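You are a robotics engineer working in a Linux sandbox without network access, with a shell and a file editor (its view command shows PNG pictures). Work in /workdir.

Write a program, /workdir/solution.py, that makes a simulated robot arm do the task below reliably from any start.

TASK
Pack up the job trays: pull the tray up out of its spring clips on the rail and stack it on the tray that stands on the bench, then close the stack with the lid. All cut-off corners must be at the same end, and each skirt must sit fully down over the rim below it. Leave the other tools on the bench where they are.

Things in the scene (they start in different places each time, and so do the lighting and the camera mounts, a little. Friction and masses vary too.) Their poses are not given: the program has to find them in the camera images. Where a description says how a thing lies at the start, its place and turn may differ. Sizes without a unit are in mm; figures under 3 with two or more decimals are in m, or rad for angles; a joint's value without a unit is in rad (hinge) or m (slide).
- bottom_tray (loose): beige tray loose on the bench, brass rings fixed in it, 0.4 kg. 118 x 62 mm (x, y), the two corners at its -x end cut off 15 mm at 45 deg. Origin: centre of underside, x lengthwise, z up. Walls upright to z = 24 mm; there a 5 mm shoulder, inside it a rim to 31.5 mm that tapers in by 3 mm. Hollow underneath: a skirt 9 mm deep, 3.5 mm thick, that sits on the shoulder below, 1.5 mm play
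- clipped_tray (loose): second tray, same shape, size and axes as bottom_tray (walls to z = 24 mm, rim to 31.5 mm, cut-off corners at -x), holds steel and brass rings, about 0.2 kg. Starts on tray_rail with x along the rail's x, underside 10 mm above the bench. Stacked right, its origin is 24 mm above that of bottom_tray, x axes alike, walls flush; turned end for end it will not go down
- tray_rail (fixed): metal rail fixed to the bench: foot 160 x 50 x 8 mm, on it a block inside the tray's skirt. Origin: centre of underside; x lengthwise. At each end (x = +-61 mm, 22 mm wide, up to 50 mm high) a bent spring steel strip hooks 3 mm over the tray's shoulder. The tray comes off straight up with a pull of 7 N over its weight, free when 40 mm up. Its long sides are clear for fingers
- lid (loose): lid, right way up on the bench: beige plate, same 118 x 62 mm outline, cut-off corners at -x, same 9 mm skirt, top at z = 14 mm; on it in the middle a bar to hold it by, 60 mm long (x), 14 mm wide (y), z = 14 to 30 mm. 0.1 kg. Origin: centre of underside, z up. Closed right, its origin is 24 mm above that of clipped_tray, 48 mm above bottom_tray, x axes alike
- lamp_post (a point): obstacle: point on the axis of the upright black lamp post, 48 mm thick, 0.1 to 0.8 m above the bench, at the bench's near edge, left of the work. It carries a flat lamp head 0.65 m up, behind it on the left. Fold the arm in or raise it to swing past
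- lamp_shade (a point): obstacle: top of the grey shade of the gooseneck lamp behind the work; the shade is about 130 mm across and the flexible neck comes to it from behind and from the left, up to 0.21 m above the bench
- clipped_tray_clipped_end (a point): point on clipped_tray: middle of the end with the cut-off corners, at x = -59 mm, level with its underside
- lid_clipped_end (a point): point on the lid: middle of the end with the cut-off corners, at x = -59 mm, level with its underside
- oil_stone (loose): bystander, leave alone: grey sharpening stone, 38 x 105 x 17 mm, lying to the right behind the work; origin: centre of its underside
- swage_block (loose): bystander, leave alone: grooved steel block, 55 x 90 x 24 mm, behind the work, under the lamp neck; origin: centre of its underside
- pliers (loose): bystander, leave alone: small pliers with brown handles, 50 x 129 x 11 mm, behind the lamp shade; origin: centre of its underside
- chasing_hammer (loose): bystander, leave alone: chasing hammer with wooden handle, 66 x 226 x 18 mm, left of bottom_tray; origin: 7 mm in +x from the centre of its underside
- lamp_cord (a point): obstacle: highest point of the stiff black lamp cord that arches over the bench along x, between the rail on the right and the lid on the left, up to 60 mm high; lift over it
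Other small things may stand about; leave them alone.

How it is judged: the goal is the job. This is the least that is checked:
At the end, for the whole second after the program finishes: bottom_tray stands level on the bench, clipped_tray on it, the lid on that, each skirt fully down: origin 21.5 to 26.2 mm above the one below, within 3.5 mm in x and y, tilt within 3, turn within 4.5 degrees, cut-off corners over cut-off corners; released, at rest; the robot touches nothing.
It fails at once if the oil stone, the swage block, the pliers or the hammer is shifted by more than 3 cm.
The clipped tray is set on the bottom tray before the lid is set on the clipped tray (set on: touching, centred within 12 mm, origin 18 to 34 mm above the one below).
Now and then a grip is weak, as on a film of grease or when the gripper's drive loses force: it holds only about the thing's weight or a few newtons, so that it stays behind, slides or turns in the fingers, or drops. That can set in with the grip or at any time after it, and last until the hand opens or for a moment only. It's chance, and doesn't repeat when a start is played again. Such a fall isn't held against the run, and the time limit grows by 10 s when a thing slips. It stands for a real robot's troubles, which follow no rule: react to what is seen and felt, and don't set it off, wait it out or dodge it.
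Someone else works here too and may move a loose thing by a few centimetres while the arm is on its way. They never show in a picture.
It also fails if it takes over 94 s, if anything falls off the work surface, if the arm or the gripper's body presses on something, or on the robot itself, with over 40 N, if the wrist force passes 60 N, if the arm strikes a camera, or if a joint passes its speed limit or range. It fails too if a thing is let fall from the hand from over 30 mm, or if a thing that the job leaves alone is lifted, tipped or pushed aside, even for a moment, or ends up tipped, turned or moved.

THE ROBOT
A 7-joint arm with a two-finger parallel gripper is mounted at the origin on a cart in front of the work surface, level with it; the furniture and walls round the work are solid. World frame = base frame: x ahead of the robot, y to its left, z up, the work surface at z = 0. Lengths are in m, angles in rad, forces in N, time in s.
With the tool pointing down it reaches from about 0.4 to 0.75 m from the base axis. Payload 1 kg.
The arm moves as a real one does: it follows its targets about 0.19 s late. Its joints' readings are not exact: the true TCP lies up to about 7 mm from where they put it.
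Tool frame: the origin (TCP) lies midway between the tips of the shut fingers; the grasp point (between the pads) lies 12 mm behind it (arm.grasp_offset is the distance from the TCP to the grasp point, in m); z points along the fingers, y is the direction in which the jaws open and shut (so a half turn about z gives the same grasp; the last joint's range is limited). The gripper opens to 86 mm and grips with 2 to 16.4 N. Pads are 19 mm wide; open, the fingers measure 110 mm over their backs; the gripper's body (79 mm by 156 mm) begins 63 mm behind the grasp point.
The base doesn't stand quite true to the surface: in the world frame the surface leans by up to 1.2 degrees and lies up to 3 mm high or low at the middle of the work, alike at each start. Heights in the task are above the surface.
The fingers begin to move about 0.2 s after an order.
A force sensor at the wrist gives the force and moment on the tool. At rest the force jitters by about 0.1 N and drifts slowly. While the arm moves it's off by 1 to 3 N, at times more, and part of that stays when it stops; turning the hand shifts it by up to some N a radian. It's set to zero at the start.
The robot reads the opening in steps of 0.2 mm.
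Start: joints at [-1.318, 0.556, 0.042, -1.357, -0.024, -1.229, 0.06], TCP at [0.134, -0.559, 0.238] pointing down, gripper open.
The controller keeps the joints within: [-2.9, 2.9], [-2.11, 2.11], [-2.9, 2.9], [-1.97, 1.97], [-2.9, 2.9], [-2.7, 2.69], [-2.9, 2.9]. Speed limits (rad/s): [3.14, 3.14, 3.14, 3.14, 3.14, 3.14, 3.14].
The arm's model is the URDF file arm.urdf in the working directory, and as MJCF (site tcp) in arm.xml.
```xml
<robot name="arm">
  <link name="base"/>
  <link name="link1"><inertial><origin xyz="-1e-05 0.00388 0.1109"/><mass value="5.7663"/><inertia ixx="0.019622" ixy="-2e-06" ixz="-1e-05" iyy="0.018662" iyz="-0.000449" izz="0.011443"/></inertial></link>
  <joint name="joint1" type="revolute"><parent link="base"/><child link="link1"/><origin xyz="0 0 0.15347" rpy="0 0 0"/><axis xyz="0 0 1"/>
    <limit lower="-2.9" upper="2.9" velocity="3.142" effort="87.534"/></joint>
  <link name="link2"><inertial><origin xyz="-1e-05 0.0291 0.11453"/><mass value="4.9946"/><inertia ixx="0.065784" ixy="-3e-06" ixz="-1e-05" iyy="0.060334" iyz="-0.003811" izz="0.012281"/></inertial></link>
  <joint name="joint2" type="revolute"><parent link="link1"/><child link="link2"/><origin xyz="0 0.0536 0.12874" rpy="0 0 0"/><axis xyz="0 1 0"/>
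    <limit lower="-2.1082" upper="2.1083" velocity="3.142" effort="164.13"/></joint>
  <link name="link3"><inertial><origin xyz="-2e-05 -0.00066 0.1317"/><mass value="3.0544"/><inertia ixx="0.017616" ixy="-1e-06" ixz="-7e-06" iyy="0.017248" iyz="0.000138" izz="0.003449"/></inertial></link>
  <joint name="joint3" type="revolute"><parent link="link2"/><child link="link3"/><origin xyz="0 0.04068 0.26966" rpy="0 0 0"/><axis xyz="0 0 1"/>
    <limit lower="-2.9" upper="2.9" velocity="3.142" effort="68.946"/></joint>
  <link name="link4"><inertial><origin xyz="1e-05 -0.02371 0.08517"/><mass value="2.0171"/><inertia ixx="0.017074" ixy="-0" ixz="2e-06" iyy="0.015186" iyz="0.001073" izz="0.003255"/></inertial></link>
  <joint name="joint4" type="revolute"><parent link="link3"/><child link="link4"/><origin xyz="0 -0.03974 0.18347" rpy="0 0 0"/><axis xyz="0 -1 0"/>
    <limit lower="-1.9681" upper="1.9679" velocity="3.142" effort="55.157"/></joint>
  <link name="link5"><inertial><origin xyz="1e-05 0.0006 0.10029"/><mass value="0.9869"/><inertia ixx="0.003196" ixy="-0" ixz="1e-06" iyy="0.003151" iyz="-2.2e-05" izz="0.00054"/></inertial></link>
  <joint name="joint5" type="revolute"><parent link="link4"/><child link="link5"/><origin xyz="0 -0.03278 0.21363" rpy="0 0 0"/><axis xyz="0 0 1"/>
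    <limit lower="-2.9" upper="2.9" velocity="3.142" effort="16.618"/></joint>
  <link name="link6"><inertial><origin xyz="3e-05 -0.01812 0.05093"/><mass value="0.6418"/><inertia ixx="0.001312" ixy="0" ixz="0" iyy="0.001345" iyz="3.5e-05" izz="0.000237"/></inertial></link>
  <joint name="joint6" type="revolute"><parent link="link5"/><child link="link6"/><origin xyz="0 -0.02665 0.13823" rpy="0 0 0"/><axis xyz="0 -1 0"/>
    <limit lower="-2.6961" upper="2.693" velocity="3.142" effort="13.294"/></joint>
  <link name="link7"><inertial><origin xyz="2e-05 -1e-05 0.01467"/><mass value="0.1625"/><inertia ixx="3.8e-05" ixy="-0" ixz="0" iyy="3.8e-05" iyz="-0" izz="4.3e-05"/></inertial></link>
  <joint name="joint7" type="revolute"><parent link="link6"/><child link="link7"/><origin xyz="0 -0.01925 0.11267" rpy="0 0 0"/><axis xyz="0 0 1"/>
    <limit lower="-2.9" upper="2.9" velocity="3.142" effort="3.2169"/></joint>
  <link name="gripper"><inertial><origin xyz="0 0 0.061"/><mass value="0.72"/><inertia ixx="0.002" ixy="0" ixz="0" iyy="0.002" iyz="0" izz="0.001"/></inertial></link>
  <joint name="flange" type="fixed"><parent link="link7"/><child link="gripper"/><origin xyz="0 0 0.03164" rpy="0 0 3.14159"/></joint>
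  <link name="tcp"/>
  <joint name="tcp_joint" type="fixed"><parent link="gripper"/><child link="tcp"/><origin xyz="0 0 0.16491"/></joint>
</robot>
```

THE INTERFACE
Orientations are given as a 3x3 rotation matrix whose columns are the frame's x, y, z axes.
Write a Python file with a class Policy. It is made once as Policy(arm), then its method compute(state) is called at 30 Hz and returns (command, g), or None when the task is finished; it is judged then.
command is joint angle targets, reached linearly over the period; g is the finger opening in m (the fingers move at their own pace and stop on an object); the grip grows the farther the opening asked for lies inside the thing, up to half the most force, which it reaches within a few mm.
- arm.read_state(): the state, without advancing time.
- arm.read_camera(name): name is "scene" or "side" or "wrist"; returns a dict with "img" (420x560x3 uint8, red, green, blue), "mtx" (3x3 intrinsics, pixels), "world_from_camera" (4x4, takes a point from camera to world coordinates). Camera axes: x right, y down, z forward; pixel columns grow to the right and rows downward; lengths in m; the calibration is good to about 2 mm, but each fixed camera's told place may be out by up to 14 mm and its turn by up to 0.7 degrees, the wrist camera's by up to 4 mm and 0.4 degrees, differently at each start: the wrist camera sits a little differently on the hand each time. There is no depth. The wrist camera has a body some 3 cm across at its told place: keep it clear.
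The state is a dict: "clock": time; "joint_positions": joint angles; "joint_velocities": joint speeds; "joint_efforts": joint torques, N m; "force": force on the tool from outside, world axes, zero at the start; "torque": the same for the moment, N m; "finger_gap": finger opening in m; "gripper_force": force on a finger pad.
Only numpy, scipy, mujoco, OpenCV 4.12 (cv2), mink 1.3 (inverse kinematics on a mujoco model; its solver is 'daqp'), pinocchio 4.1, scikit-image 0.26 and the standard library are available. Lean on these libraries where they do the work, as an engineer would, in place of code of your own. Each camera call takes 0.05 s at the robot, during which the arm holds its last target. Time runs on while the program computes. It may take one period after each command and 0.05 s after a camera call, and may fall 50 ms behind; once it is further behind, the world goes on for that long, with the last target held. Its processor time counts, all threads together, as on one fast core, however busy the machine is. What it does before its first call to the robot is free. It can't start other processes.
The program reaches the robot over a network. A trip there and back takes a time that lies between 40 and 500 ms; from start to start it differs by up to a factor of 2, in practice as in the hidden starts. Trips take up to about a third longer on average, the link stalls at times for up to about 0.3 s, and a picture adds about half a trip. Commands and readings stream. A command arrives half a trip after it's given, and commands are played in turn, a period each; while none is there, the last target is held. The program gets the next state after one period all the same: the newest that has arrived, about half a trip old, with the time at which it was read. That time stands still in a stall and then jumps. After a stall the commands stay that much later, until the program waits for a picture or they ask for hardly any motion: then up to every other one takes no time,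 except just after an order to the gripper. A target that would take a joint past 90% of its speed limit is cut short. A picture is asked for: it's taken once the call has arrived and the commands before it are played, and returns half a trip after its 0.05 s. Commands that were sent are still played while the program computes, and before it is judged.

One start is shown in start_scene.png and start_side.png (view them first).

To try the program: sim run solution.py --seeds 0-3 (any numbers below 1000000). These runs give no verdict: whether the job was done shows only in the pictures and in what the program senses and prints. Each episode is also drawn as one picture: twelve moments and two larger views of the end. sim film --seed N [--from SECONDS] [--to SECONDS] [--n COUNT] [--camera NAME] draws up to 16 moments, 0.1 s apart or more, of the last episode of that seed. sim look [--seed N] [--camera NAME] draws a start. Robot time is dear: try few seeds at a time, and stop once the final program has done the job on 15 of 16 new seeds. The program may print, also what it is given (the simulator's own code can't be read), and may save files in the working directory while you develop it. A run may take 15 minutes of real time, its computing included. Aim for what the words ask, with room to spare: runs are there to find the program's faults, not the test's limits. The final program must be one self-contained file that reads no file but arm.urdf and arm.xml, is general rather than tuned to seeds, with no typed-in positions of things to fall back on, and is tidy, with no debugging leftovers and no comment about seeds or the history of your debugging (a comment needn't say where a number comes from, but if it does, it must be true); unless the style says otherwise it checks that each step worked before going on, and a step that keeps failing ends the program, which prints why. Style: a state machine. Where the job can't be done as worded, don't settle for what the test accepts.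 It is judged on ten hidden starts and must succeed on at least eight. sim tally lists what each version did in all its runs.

```bash
cd /workdir; ls -la; cat arm.xml; sim --help; nproc
```

View /workdir/start_scene.png

View /workdir/start_side.png

```text
total 748
drwxr-xr-x  3 agent agent   4096 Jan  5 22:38 .
drwxr-xr-x 23 root  root    4096 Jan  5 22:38 ..
-rw-r--r--  1 agent agent   3485 Jan  1  1970 arm.urdf
-rw-r--r--  1 agent agent   2420 Jan  1  1970 arm.xml
drwxr-xr-x  2 agent agent   4096 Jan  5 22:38 pics
-rw-r--r--  1 agent agent 367618 Jan  1  1970 start_scene.png
-rw-r--r--  1 agent agent 375372 Jan  1  1970 start_side.png
<mujoco model="arm">
  <compiler angle="radian" eulerseq="XYZ"/>
  <worldbody>
    <body name="link1" pos="0 0 0.15347" euler="0 0 0">
      <joint name="joint1" axis="0 0 1" range="-2.9 2.9" armature="1.2"/>
      <inertial pos="-1e-05 0.00388 0.1109" mass="5.7663" fullinertia="0.019622 0.018662 0.011443 -2e-06 -1e-05 -0.000449"/>
      <body name="link2" pos="0 0.0536 0.12874" euler="0 0 0">
        <joint name="joint2" axis="0 1 0" range="-2.1082 2.1083" armature="2.99"/>
        <inertial pos="-1e-05 0.0291 0.11453" mass="4.9946" fullinertia="0.065784 0.060334 0.012281 -3e-06 -1e-05 -0.003811"/>
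        <body name="link3" pos="0 0.04068 0.26966" euler="0 0 0">
          <joint name="joint3" axis="0 0 1" range="-2.9 2.9" armature="0.602"/>
          <inertial pos="-2e-05 -0.00066 0.1317" mass="3.0544" fullinertia="0.017616 0.017248 0.003449 -1e-06 -7e-06 0.000138"/>
          <body name="link4" pos="0 -0.03974 0.18347" euler="0 0 0">
            <joint name="joint4" axis="0 -1 0" range="-1.9681 1.9679" armature="0.567"/>
            <inertial pos="1e-05 -0.02371 0.08517" mass="2.0171" fullinertia="0.017074 0.015186 0.003255 -0 2e-06 0.001073"/>
            <body name="link5" pos="0 -0.03278 0.21363" euler="0 0 0">
              <joint name="joint5" axis="0 0 1" range="-2.9 2.9" armature="0.107"/>
              <inertial pos="1e-05 0.0006 0.10029" mass="0.9869" fullinertia="0.003196 0.003151 0.00054 -0 1e-06 -2.2e-05"/>
              <body name="link6" pos="0 -0.02665 0.13823" euler="0 0 0">
                <joint name="joint6" axis="0 -1 0" range="-2.6961 2.693" armature="0.075"/>
                <inertial pos="3e-05 -0.01812 0.05093" mass="0.6418" fullinertia="0.001312 0.001345 0.000237 0 0 3.5e-05"/>
                <body name="link7" pos="0 -0.01925 0.11267" euler="0 0 0">
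                  <joint name="joint7" axis="0 0 1" range="-2.9 2.9" armature="0.00458"/>
                  <inertial pos="2e-05 -1e-05 0.01467" mass="0.1625" fullinertia="3.8e-05 3.8e-05 4.3e-05 -0 0 -0"/>
                  <body name="gripper" pos="0 0 0.03164" euler="0 0 3.14159">
                    <inertial pos="0 0 0.061" mass="0.72" diaginertia="0.002 0.002 0.001"/>
                    <site name="tcp" pos="0 0 0.16491"/>
                  </body>
                </body>
              </body>
            </body>
          </body>
        </body>
      </body>
    </body>
  </worldbody>
</mujoco>usage: sim [-h] {run,look,film,tally} ...

positional arguments:
  {run,look,film,tally}

options:
  -h, --help            show this help message and exit
4
```

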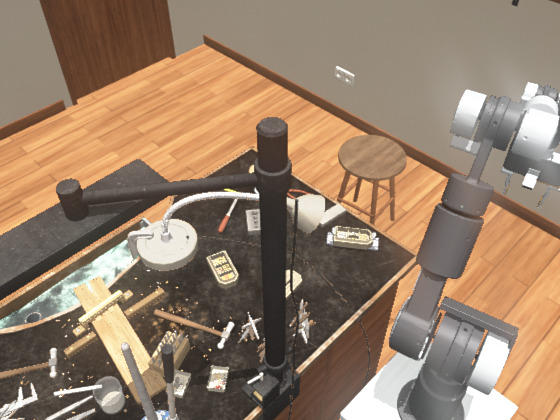

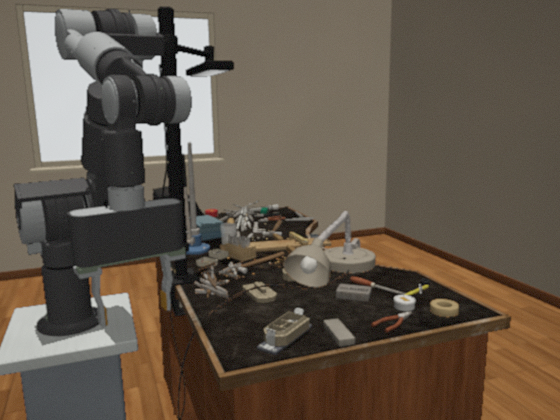

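```bash
cd /workdir; ls -la . pics; sim run --help; sim look --help; sim film --help; sim tally; for s in 1 2 3; do sim look --seed $s; done; sim look --seed 0 --camera wrist
```

```text
.:
total 748
drwxr-xr-x  3 agent agent   4096 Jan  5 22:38 .
drwxr-xr-x 23 root  root    4096 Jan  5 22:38 ..
-rw-r--r--  1 agent agent   3485 Jan  1  1970 arm.urdf
-rw-r--r--  1 agent agent   2420 Jan  1  1970 arm.xml
drwxr-xr-x  2 agent agent   4096 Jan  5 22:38 pics
-rw-r--r--  1 agent agent 367618 Jan  1  1970 start_scene.png
-rw-r--r--  1 agent agent 375372 Jan  1  1970 start_side.png

pics:
total 8
drwxr-xr-x 2 agent agent 4096 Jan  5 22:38 .
drwxr-xr-x 3 agent agent 4096 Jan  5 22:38 ..
usage: sim run [-h] [--seeds SEEDS] [--film] program

positional arguments:
  program

options:
  -h, --help     show this help message and exit
  --seeds SEEDS
  --film
usage: sim look [-h] [--seed SEED] [--camera CAMERA]

options:
  -h, --help       show this help message and exit
  --seed SEED
  --camera CAMERA
usage: sim film [-h] [--seed SEED] [--from START] [--to STOP] [--n N]
                [--camera CAMERA]

options:
  -h, --help       show this help message and exit
  --seed SEED
  --from START
  --to STOP
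  --n N
  --camera CAMERA
no runs yet
picture: /workdir/pics/look_1.png
picture: /workdir/pics/look_2.png
picture: /workdir/pics/look_3.png
picture: /workdir/pics/look_4.png
```

View /workdir/pics/look_1.png

View /workdir/pics/look_2.png

View /workdir/pics/look_3.png

View /workdir/pics/look_4.png

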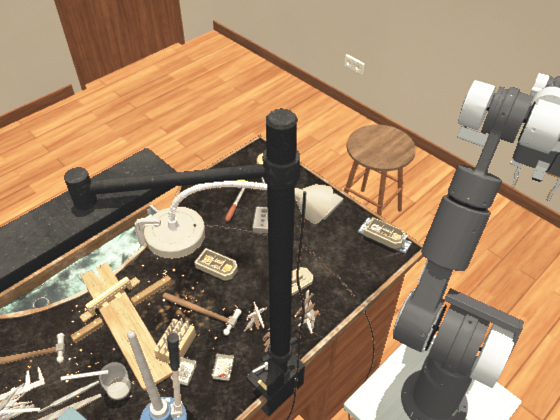

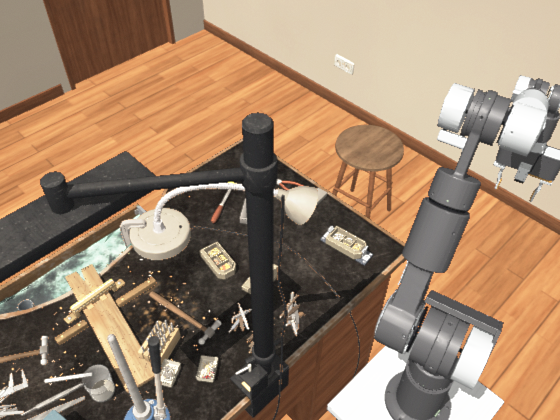

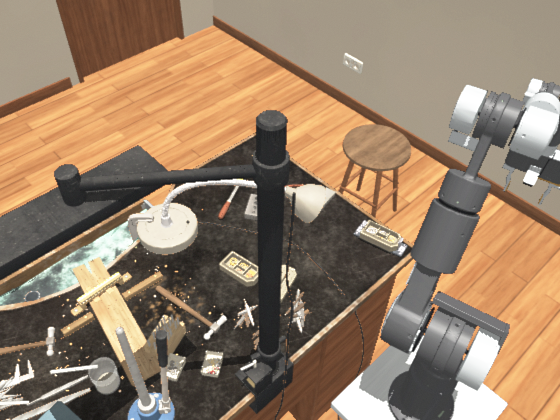

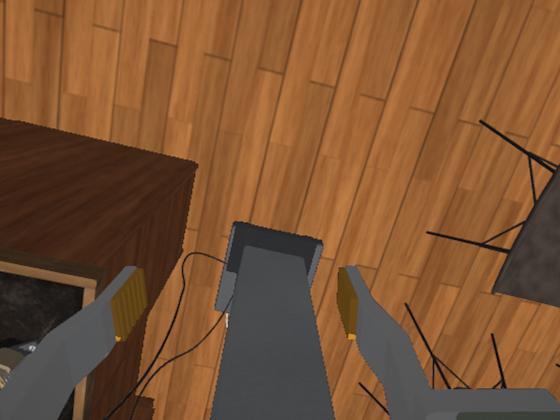

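```bash
cd /workdir; mkdir -p dev; cat > dev/probe0.py <<'E'
import numpy as np, pickle, time
class Policy:
    def __init__(s, arm): s.arm=arm; s.n=0
    def compute(s, st):
        np.set_printoptions(precision=4,suppress=True)
        if s.n==0:
            print(st, s.arm.grasp_offset, [a for a in dir(s.arm) if not a.startswith('_')])
            d={}
            for c in ('scene','side','wrist'):
                d[c]=s.arm.read_camera(c); print(c,d[c].keys(),d[c]['mtx'],d[c]['world_from_camera'],s.arm.read_state()['clock'],sep='\n')
            d['st']=st
            pickle.dump(d,open('dev/p0.pkl','wb'))
            s.q=st['joint_positions']
        s.n+=1
        print(st['clock'],end=' ')
        if s.n>15: return None
        return s.q,0.086
E
sim run dev/probe0.py --seeds 0
cat > dev/a.py <<'E'
import pickle,numpy as np,mujoco
np.set_printoptions(precision=4,suppress=True)
d=pickle.load(open('dev/p0.pkl','rb'))
m=mujoco.MjModel.from_xml_path('arm.xml');D=mujoco.MjData(m);D.qpos[:]=d['st']['joint_positions'];mujoco.mj_kinematics(m,D)
T=np.eye(4);T[:3,:3]=D.site_xmat[0].reshape(3,3);T[:3,3]=D.site_xpos[0];print(T);print(np.linalg.inv(T)@d['wrist']['world_from_camera']);print(D.xpos)
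def bp(c,u,v,z):
    K=d[c]['mtx'];W=d[c]['world_from_camera'];r=W[:3,:3]@np.linalg.solve(K,[u,v,1]);return W[:3,3]+r*(z-W[2,3])/r[2]
for n,u,v,z in [('bot',222,268,.03),('clip',352,236,.04),('lid',288,283,.014),('post',272,385,0),('corner',415,258,0),('corner2',252,150,0),('lampbase',167,243,.02),('shade',305,205,.12),('hammer',190,323,0),('star',303,320,.01),('star',250,326,.01)]: print(n,bp('scene',u,v,z))
E
python3 dev/a.py
```

```text
seed 0: ran (2.16 s)
  peaks (forces smoothed over 0.04 s; joint_speed as a share of its limit): {'wrist_N': 0.15, 'joint_speed': 0.0}
  printed:
    {'clock': 0.0, 'joint_positions': array([-1.3184,  0.5559,  0.0436, -1.3654, -0.0216, -1.2292,  0.0603]), 'joint_velocities': array([-0.0061, -0.0009, -0.0037, -0.    , -0.0023, -0.0002,  0.0004]), 'joint_efforts': array([ -0.2037, -40.3738,  -1.852 ,   8.9426,  -0.6508,  -0.1161,
             0.0082]), 'force': array([0., 0., 0.]), 'torque': array([-0.0032, -0.0021, -0.0049]), 'gripper_force': 0.0, 'finger_gap': 0.085608} 0.0115 ['Unreachable', 'grasp_offset', 'read_camera', 'read_state']
    scene
    dict_keys(['img', 'mtx', 'world_from_camera'])
    [[550.2745   0.     276.3896]
     [  0.     550.2745 203.5582]
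     [  0.       0.       1.    ]]
    [[-0.7276 -0.486   0.4841 -0.1759]
     [-0.6857  0.5353 -0.4932  0.6593]
     [-0.0195 -0.6908 -0.7228  1.288 ]
     [ 0.      0.      0.      1.    ]]
    0.1
    side
    dict_keys(['img', 'mtx', 'world_from_camera'])
    [[485.4269   0.     270.8466]
     [  0.     485.4269 208.782 ]
     [  0.       0.       1.    ]]
    [[ 0.9312 -0.0894  0.3535  0.0764]
     [-0.3643 -0.1914  0.9114 -1.2362]
     [-0.0138 -0.9774 -0.2108  0.5361]
     [ 0.      0.      0.      1.    ]]
    0.2083
    wrist
    dict_keys(['img', 'mtx', 'world_from_camera'])
    [[357.9523   0.     277.0074]
     [  0.     357.9523 207.8588]
     [  0.       0.       1.    ]]
    [[-0.9725 -0.223  -0.0673  0.1355]
     [-0.233   0.9281  0.2904 -0.6361]
     [-0.0023  0.298  -0.9545  0.3803]
     [ 0.      0.      0.      1.    ]]
    0.3167
    0.0 0.35 0.3833 0.4167 0.45 0.4833 0.5167 0.55 0.5833 0.6167 0.65 0.6833 0.7167 0.75 0.7833 0.8167 
seed 0 drawn, picture: /workdir/pics/film_1_0.png
1 run
[[ 0.2344 -0.9721  0.0002  0.1347]
 [-0.9721 -0.2343  0.0088 -0.5554]
 [-0.0085 -0.0023 -1.      0.2355]
 [ 0.      0.      0.      1.    ]]
[[-0.0014 -0.957  -0.2899  0.0774]
 [ 1.     -0.0014 -0.0005  0.0178]
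 [ 0.     -0.2899  0.957  -0.1455]
 [ 0.      0.      0.      1.    ]]
[[ 0.      0.      0.    ]
 [ 0.      0.      0.1535]
 [ 0.0519  0.0134  0.2822]
 [ 0.1268 -0.1142  0.5113]
 [ 0.1129 -0.2193  0.6662]
 [ 0.1404 -0.4205  0.5922]
 [ 0.153  -0.5525  0.5447]
 [ 0.1347 -0.5571  0.432 ]
 [ 0.1347 -0.5568  0.4004]]
bot [0.6073 0.0902 0.03  ]
clip [ 0.4032 -0.2461  0.04  ]
lid [ 0.4413 -0.007   0.014 ]
post [0.2709 0.2376 0.    ]
corner [ 0.2331 -0.3325  0.    ]
corner2 [ 0.9331 -0.3537  0.    ]
lampbase [0.8043 0.1337 0.02  ]
shade [ 0.5405 -0.1897  0.12  ]
hammer [0.5541 0.2604 0.    ]
star [0.3326 0.0524 0.01  ]
star [0.4239 0.1613 0.01  ]
```

```bash
cd /workdir; cat >> dev/a.py <<'E'
def ray(c,u,v):
    K=d[c]['mtx'];W=d[c]['world_from_camera'];r=W[:3,:3]@np.linalg.solve(K,[u,v,1]);return W[:3,3],r/np.linalg.norm(r)
def tri(a,b):
    A=0;B=0
    for o,r in (ray('scene',*a),ray('side',*b)):
        P=np.eye(3)-np.outer(r,r);A=A+P;B=B+P@o
    x=np.linalg.solve(A,B);return x,np.linalg.norm(P@(x-o))
print('post top',tri((272,127),(166,9)));print('arm end',tri((69,188),(209,43)));print('neck base',tri((166,215),(347,213)));print('shade',tri((306,208),(308,265)))
import cv2
cv2.imwrite('dev/v.png',np.hstack([cv2.resize(d['scene']['img'][140:400,120:420,::-1],None,fx=3,fy=3,interpolation=cv2.INTER_CUBIC),cv2.resize(d['side']['img'][130:390,170:470,::-1],None,fx=3,fy=3,interpolation=cv2.INTER_CUBIC)]))
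from scipy.optimize import least_squares
def fk(q):
    D.qpos[:]=q;mujoco.mj_kinematics(m,D);return D.site_xpos[0].copy(),D.site_xmat[0].reshape(3,3).copy()
R0=np.diag([1,-1,-1.])
lo,hi=m.jnt_range.T
for z in (.01,.1,.25):
  for r in (.38,.40,.42,.44,.46,.5,.6,.7):
    for sg in (1,-1):
        q0=np.array([-.3*sg,.6,.5*sg,-1.6,0,-1,0])
        def f(q):
            p,R=fk(q);return np.r_[p-[r,0,z],.3*(R-R0).ravel(),1e-4*(q[2]-.05*sg)]
        s=least_squares(f,q0,bounds=(lo+.03,hi-.03),xtol=1e-12,ftol=1e-12,gtol=1e-14);print(z,r,s.x.round(2),np.abs(s.fun[:3]).max().round(4),D.xpos[4].round(2))
E
python3 dev/a.py | tail -52
```

View /workdir/dev/v.png

```text
post top (array([0.3112, 0.1767, 0.7744]), np.float64(0.02344734719934086))
arm end (array([0.4935, 0.4412, 0.7196]), np.float64(0.02681209453033441))
neck base (array([0.8289, 0.1075, 0.1614]), np.float64(0.04094724325095481))
shade (array([ 0.5558, -0.1922,  0.1281]), np.float64(0.026395937094417))
0.01 0.38 [ 0.54  0.96 -0.78 -1.94  1.06 -0.73 -0.91] 0.0 [0.27 0.24 0.56]
0.01 0.38 [ 0.54  0.96 -0.78 -1.94  1.06 -0.73 -0.91] 0.0 [0.27 0.24 0.56]
0.01 0.4 [ 0.41  0.84 -0.53 -1.94  0.76 -0.58 -0.64] 0.0 [0.27 0.18 0.6 ]
0.01 0.4 [ 0.41  0.84 -0.53 -1.94  0.76 -0.58 -0.64] 0.0 [0.27 0.18 0.6 ]
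0.01 0.42 [ 0.29  0.77 -0.35 -1.94  0.5  -0.52 -0.4 ] 0.0 [0.28 0.14 0.62]
0.01 0.42 [ 0.29  0.77 -0.35 -1.94  0.5  -0.52 -0.4 ] 0.0 [0.28 0.14 0.62]
0.01 0.44 [ 0.18  0.73 -0.18 -1.94  0.25 -0.5  -0.18] 0.0 [0.28 0.11 0.62]
0.01 0.44 [ 0.18  0.73 -0.18 -1.94  0.25 -0.5  -0.18] 0.0 [0.28 0.11 0.62]
0.01 0.46 [ 0.07  0.71 -0.02 -1.94  0.03 -0.5   0.03] 0.0 [0.29 0.07 0.63]
0.01 0.46 [ 0.09  0.71 -0.05 -1.93  0.07 -0.5  -0.01] 0.0 [0.29 0.08 0.63]
0.01 0.5 [ 0.01  0.74  0.05 -1.84 -0.06 -0.57  0.1 ] 0.0 [0.3  0.06 0.62]
0.01 0.5 [ 0.08  0.76 -0.05 -1.8   0.06 -0.58 -0.01] 0.0 [0.31 0.08 0.61]
0.01 0.6 [ 0.01  0.88  0.05 -1.49 -0.05 -0.78  0.08] 0.0 [0.35 0.06 0.57]
0.01 0.6 [ 0.07  0.9  -0.05 -1.45  0.06 -0.79 -0.  ] 0.0 [0.35 0.08 0.57]
0.01 0.7 [ 0.01  1.06  0.05 -1.06 -0.05 -1.03  0.06] 0.0 [0.4  0.06 0.5 ]
0.01 0.7 [ 0.06  1.08 -0.05 -1.02  0.05 -1.04  0.01] 0.0 [0.4  0.08 0.5 ]
0.1 0.38 [ 0.53  0.66 -0.68 -1.94  0.6  -0.75 -0.5 ] 0.0 [0.19 0.19 0.65]
0.1 0.38 [ 0.53  0.66 -0.68 -1.94  0.6  -0.75 -0.5 ] 0.0 [0.19 0.19 0.65]
0.1 0.4 [ 0.39  0.59 -0.46 -1.94  0.39 -0.7  -0.3 ] 0.0 [0.2  0.14 0.67]
0.1 0.4 [ 0.39  0.59 -0.46 -1.94  0.39 -0.7  -0.3 ] 0.0 [0.2  0.14 0.67]
0.1 0.42 [ 0.24  0.54 -0.26 -1.94  0.21 -0.69 -0.14] 0.0 [0.2  0.11 0.68]
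0.1 0.42 [ 0.24  0.54 -0.26 -1.94  0.21 -0.69 -0.14] 0.0 [0.2  0.11 0.68]
0.1 0.44 [ 0.1   0.51 -0.06 -1.94  0.05 -0.69  0.01] 0.0 [0.21 0.08 0.68]
0.1 0.44 [ 0.1   0.51 -0.06 -1.94  0.05 -0.69  0.01] 0.0 [0.21 0.08 0.68]
0.1 0.46 [ 0.02  0.52  0.05 -1.91 -0.04 -0.72  0.09] 0.0 [0.22 0.06 0.68]
0.1 0.46 [ 0.09  0.54 -0.05 -1.88  0.04 -0.72  0.02] 0.0 [0.22 0.07 0.67]
0.1 0.5 [ 0.01  0.58  0.05 -1.79 -0.04 -0.78  0.08] 0.0 [0.25 0.06 0.66]
0.1 0.5 [ 0.08  0.6  -0.05 -1.76  0.04 -0.79  0.01] 0.0 [0.25 0.08 0.66]
0.1 0.6 [ 0.01  0.75  0.05 -1.44 -0.04 -0.96  0.07] 0.0 [0.31 0.06 0.61]
0.1 0.6 [ 0.07  0.77 -0.05 -1.41  0.04 -0.96  0.01] 0.0 [0.31 0.08 0.61]
0.1 0.7 [ 0.01  0.95  0.05 -1.   -0.04 -1.19  0.06] 0.0 [0.37 0.06 0.54]
0.1 0.7 [ 0.06  0.98 -0.05 -0.97  0.04 -1.2   0.01] 0.0 [0.37 0.08 0.54]
0.25 0.38 [ 0.02  0.15  0.05 -1.93 -0.01 -1.06  0.07] 0.0 [0.07 0.06 0.73]
0.25 0.38 [ 0.11  0.17 -0.05 -1.91  0.01 -1.07  0.05] 0.0 [0.07 0.06 0.73]
0.25 0.4 [ 0.02  0.19  0.05 -1.88 -0.01 -1.07  0.07] 0.0 [0.09 0.06 0.73]
0.25 0.4 [ 0.1   0.21 -0.05 -1.85  0.01 -1.08  0.05] 0.0 [0.09 0.06 0.73]
0.25 0.42 [ 0.02  0.23  0.05 -1.83 -0.01 -1.09  0.07] 0.0 [0.1  0.06 0.72]
0.25 0.42 [ 0.1   0.25 -0.05 -1.8   0.01 -1.09  0.04] 0.0 [0.1  0.07 0.72]
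0.25 0.44 [ 0.02  0.27  0.05 -1.77 -0.01 -1.1   0.07] 0.0 [0.12 0.06 0.72]
0.25 0.44 [ 0.09  0.29 -0.05 -1.75  0.02 -1.1   0.04] 0.0 [0.12 0.07 0.72]
0.25 0.46 [ 0.01  0.31  0.05 -1.71 -0.02 -1.12  0.07] 0.0 [0.14 0.06 0.71]
0.25 0.46 [ 0.09  0.33 -0.05 -1.69  0.02 -1.12  0.04] 0.0 [0.14 0.07 0.71]
0.25 0.5 [ 0.01  0.39  0.05 -1.59 -0.02 -1.16  0.07] 0.0 [0.17 0.06 0.7 ]
0.25 0.5 [ 0.08  0.41 -0.05 -1.57  0.02 -1.16  0.03] 0.0 [0.17 0.07 0.7 ]
0.25 0.6 [ 0.01  0.6   0.05 -1.24 -0.03 -1.3   0.06] 0.0 [0.26 0.06 0.65]
0.25 0.6 [ 0.07  0.62 -0.05 -1.21  0.03 -1.3   0.02] 0.0 [0.26 0.07 0.65]
0.25 0.7 [ 0.02  0.86  0.05 -0.75 -0.04 -1.53  0.05] 0.0 [0.34 0.06 0.57]
0.25 0.7 [ 0.05  0.89 -0.05 -0.72  0.04 -1.54  0.02] 0.0 [0.35 0.07 0.57]
```

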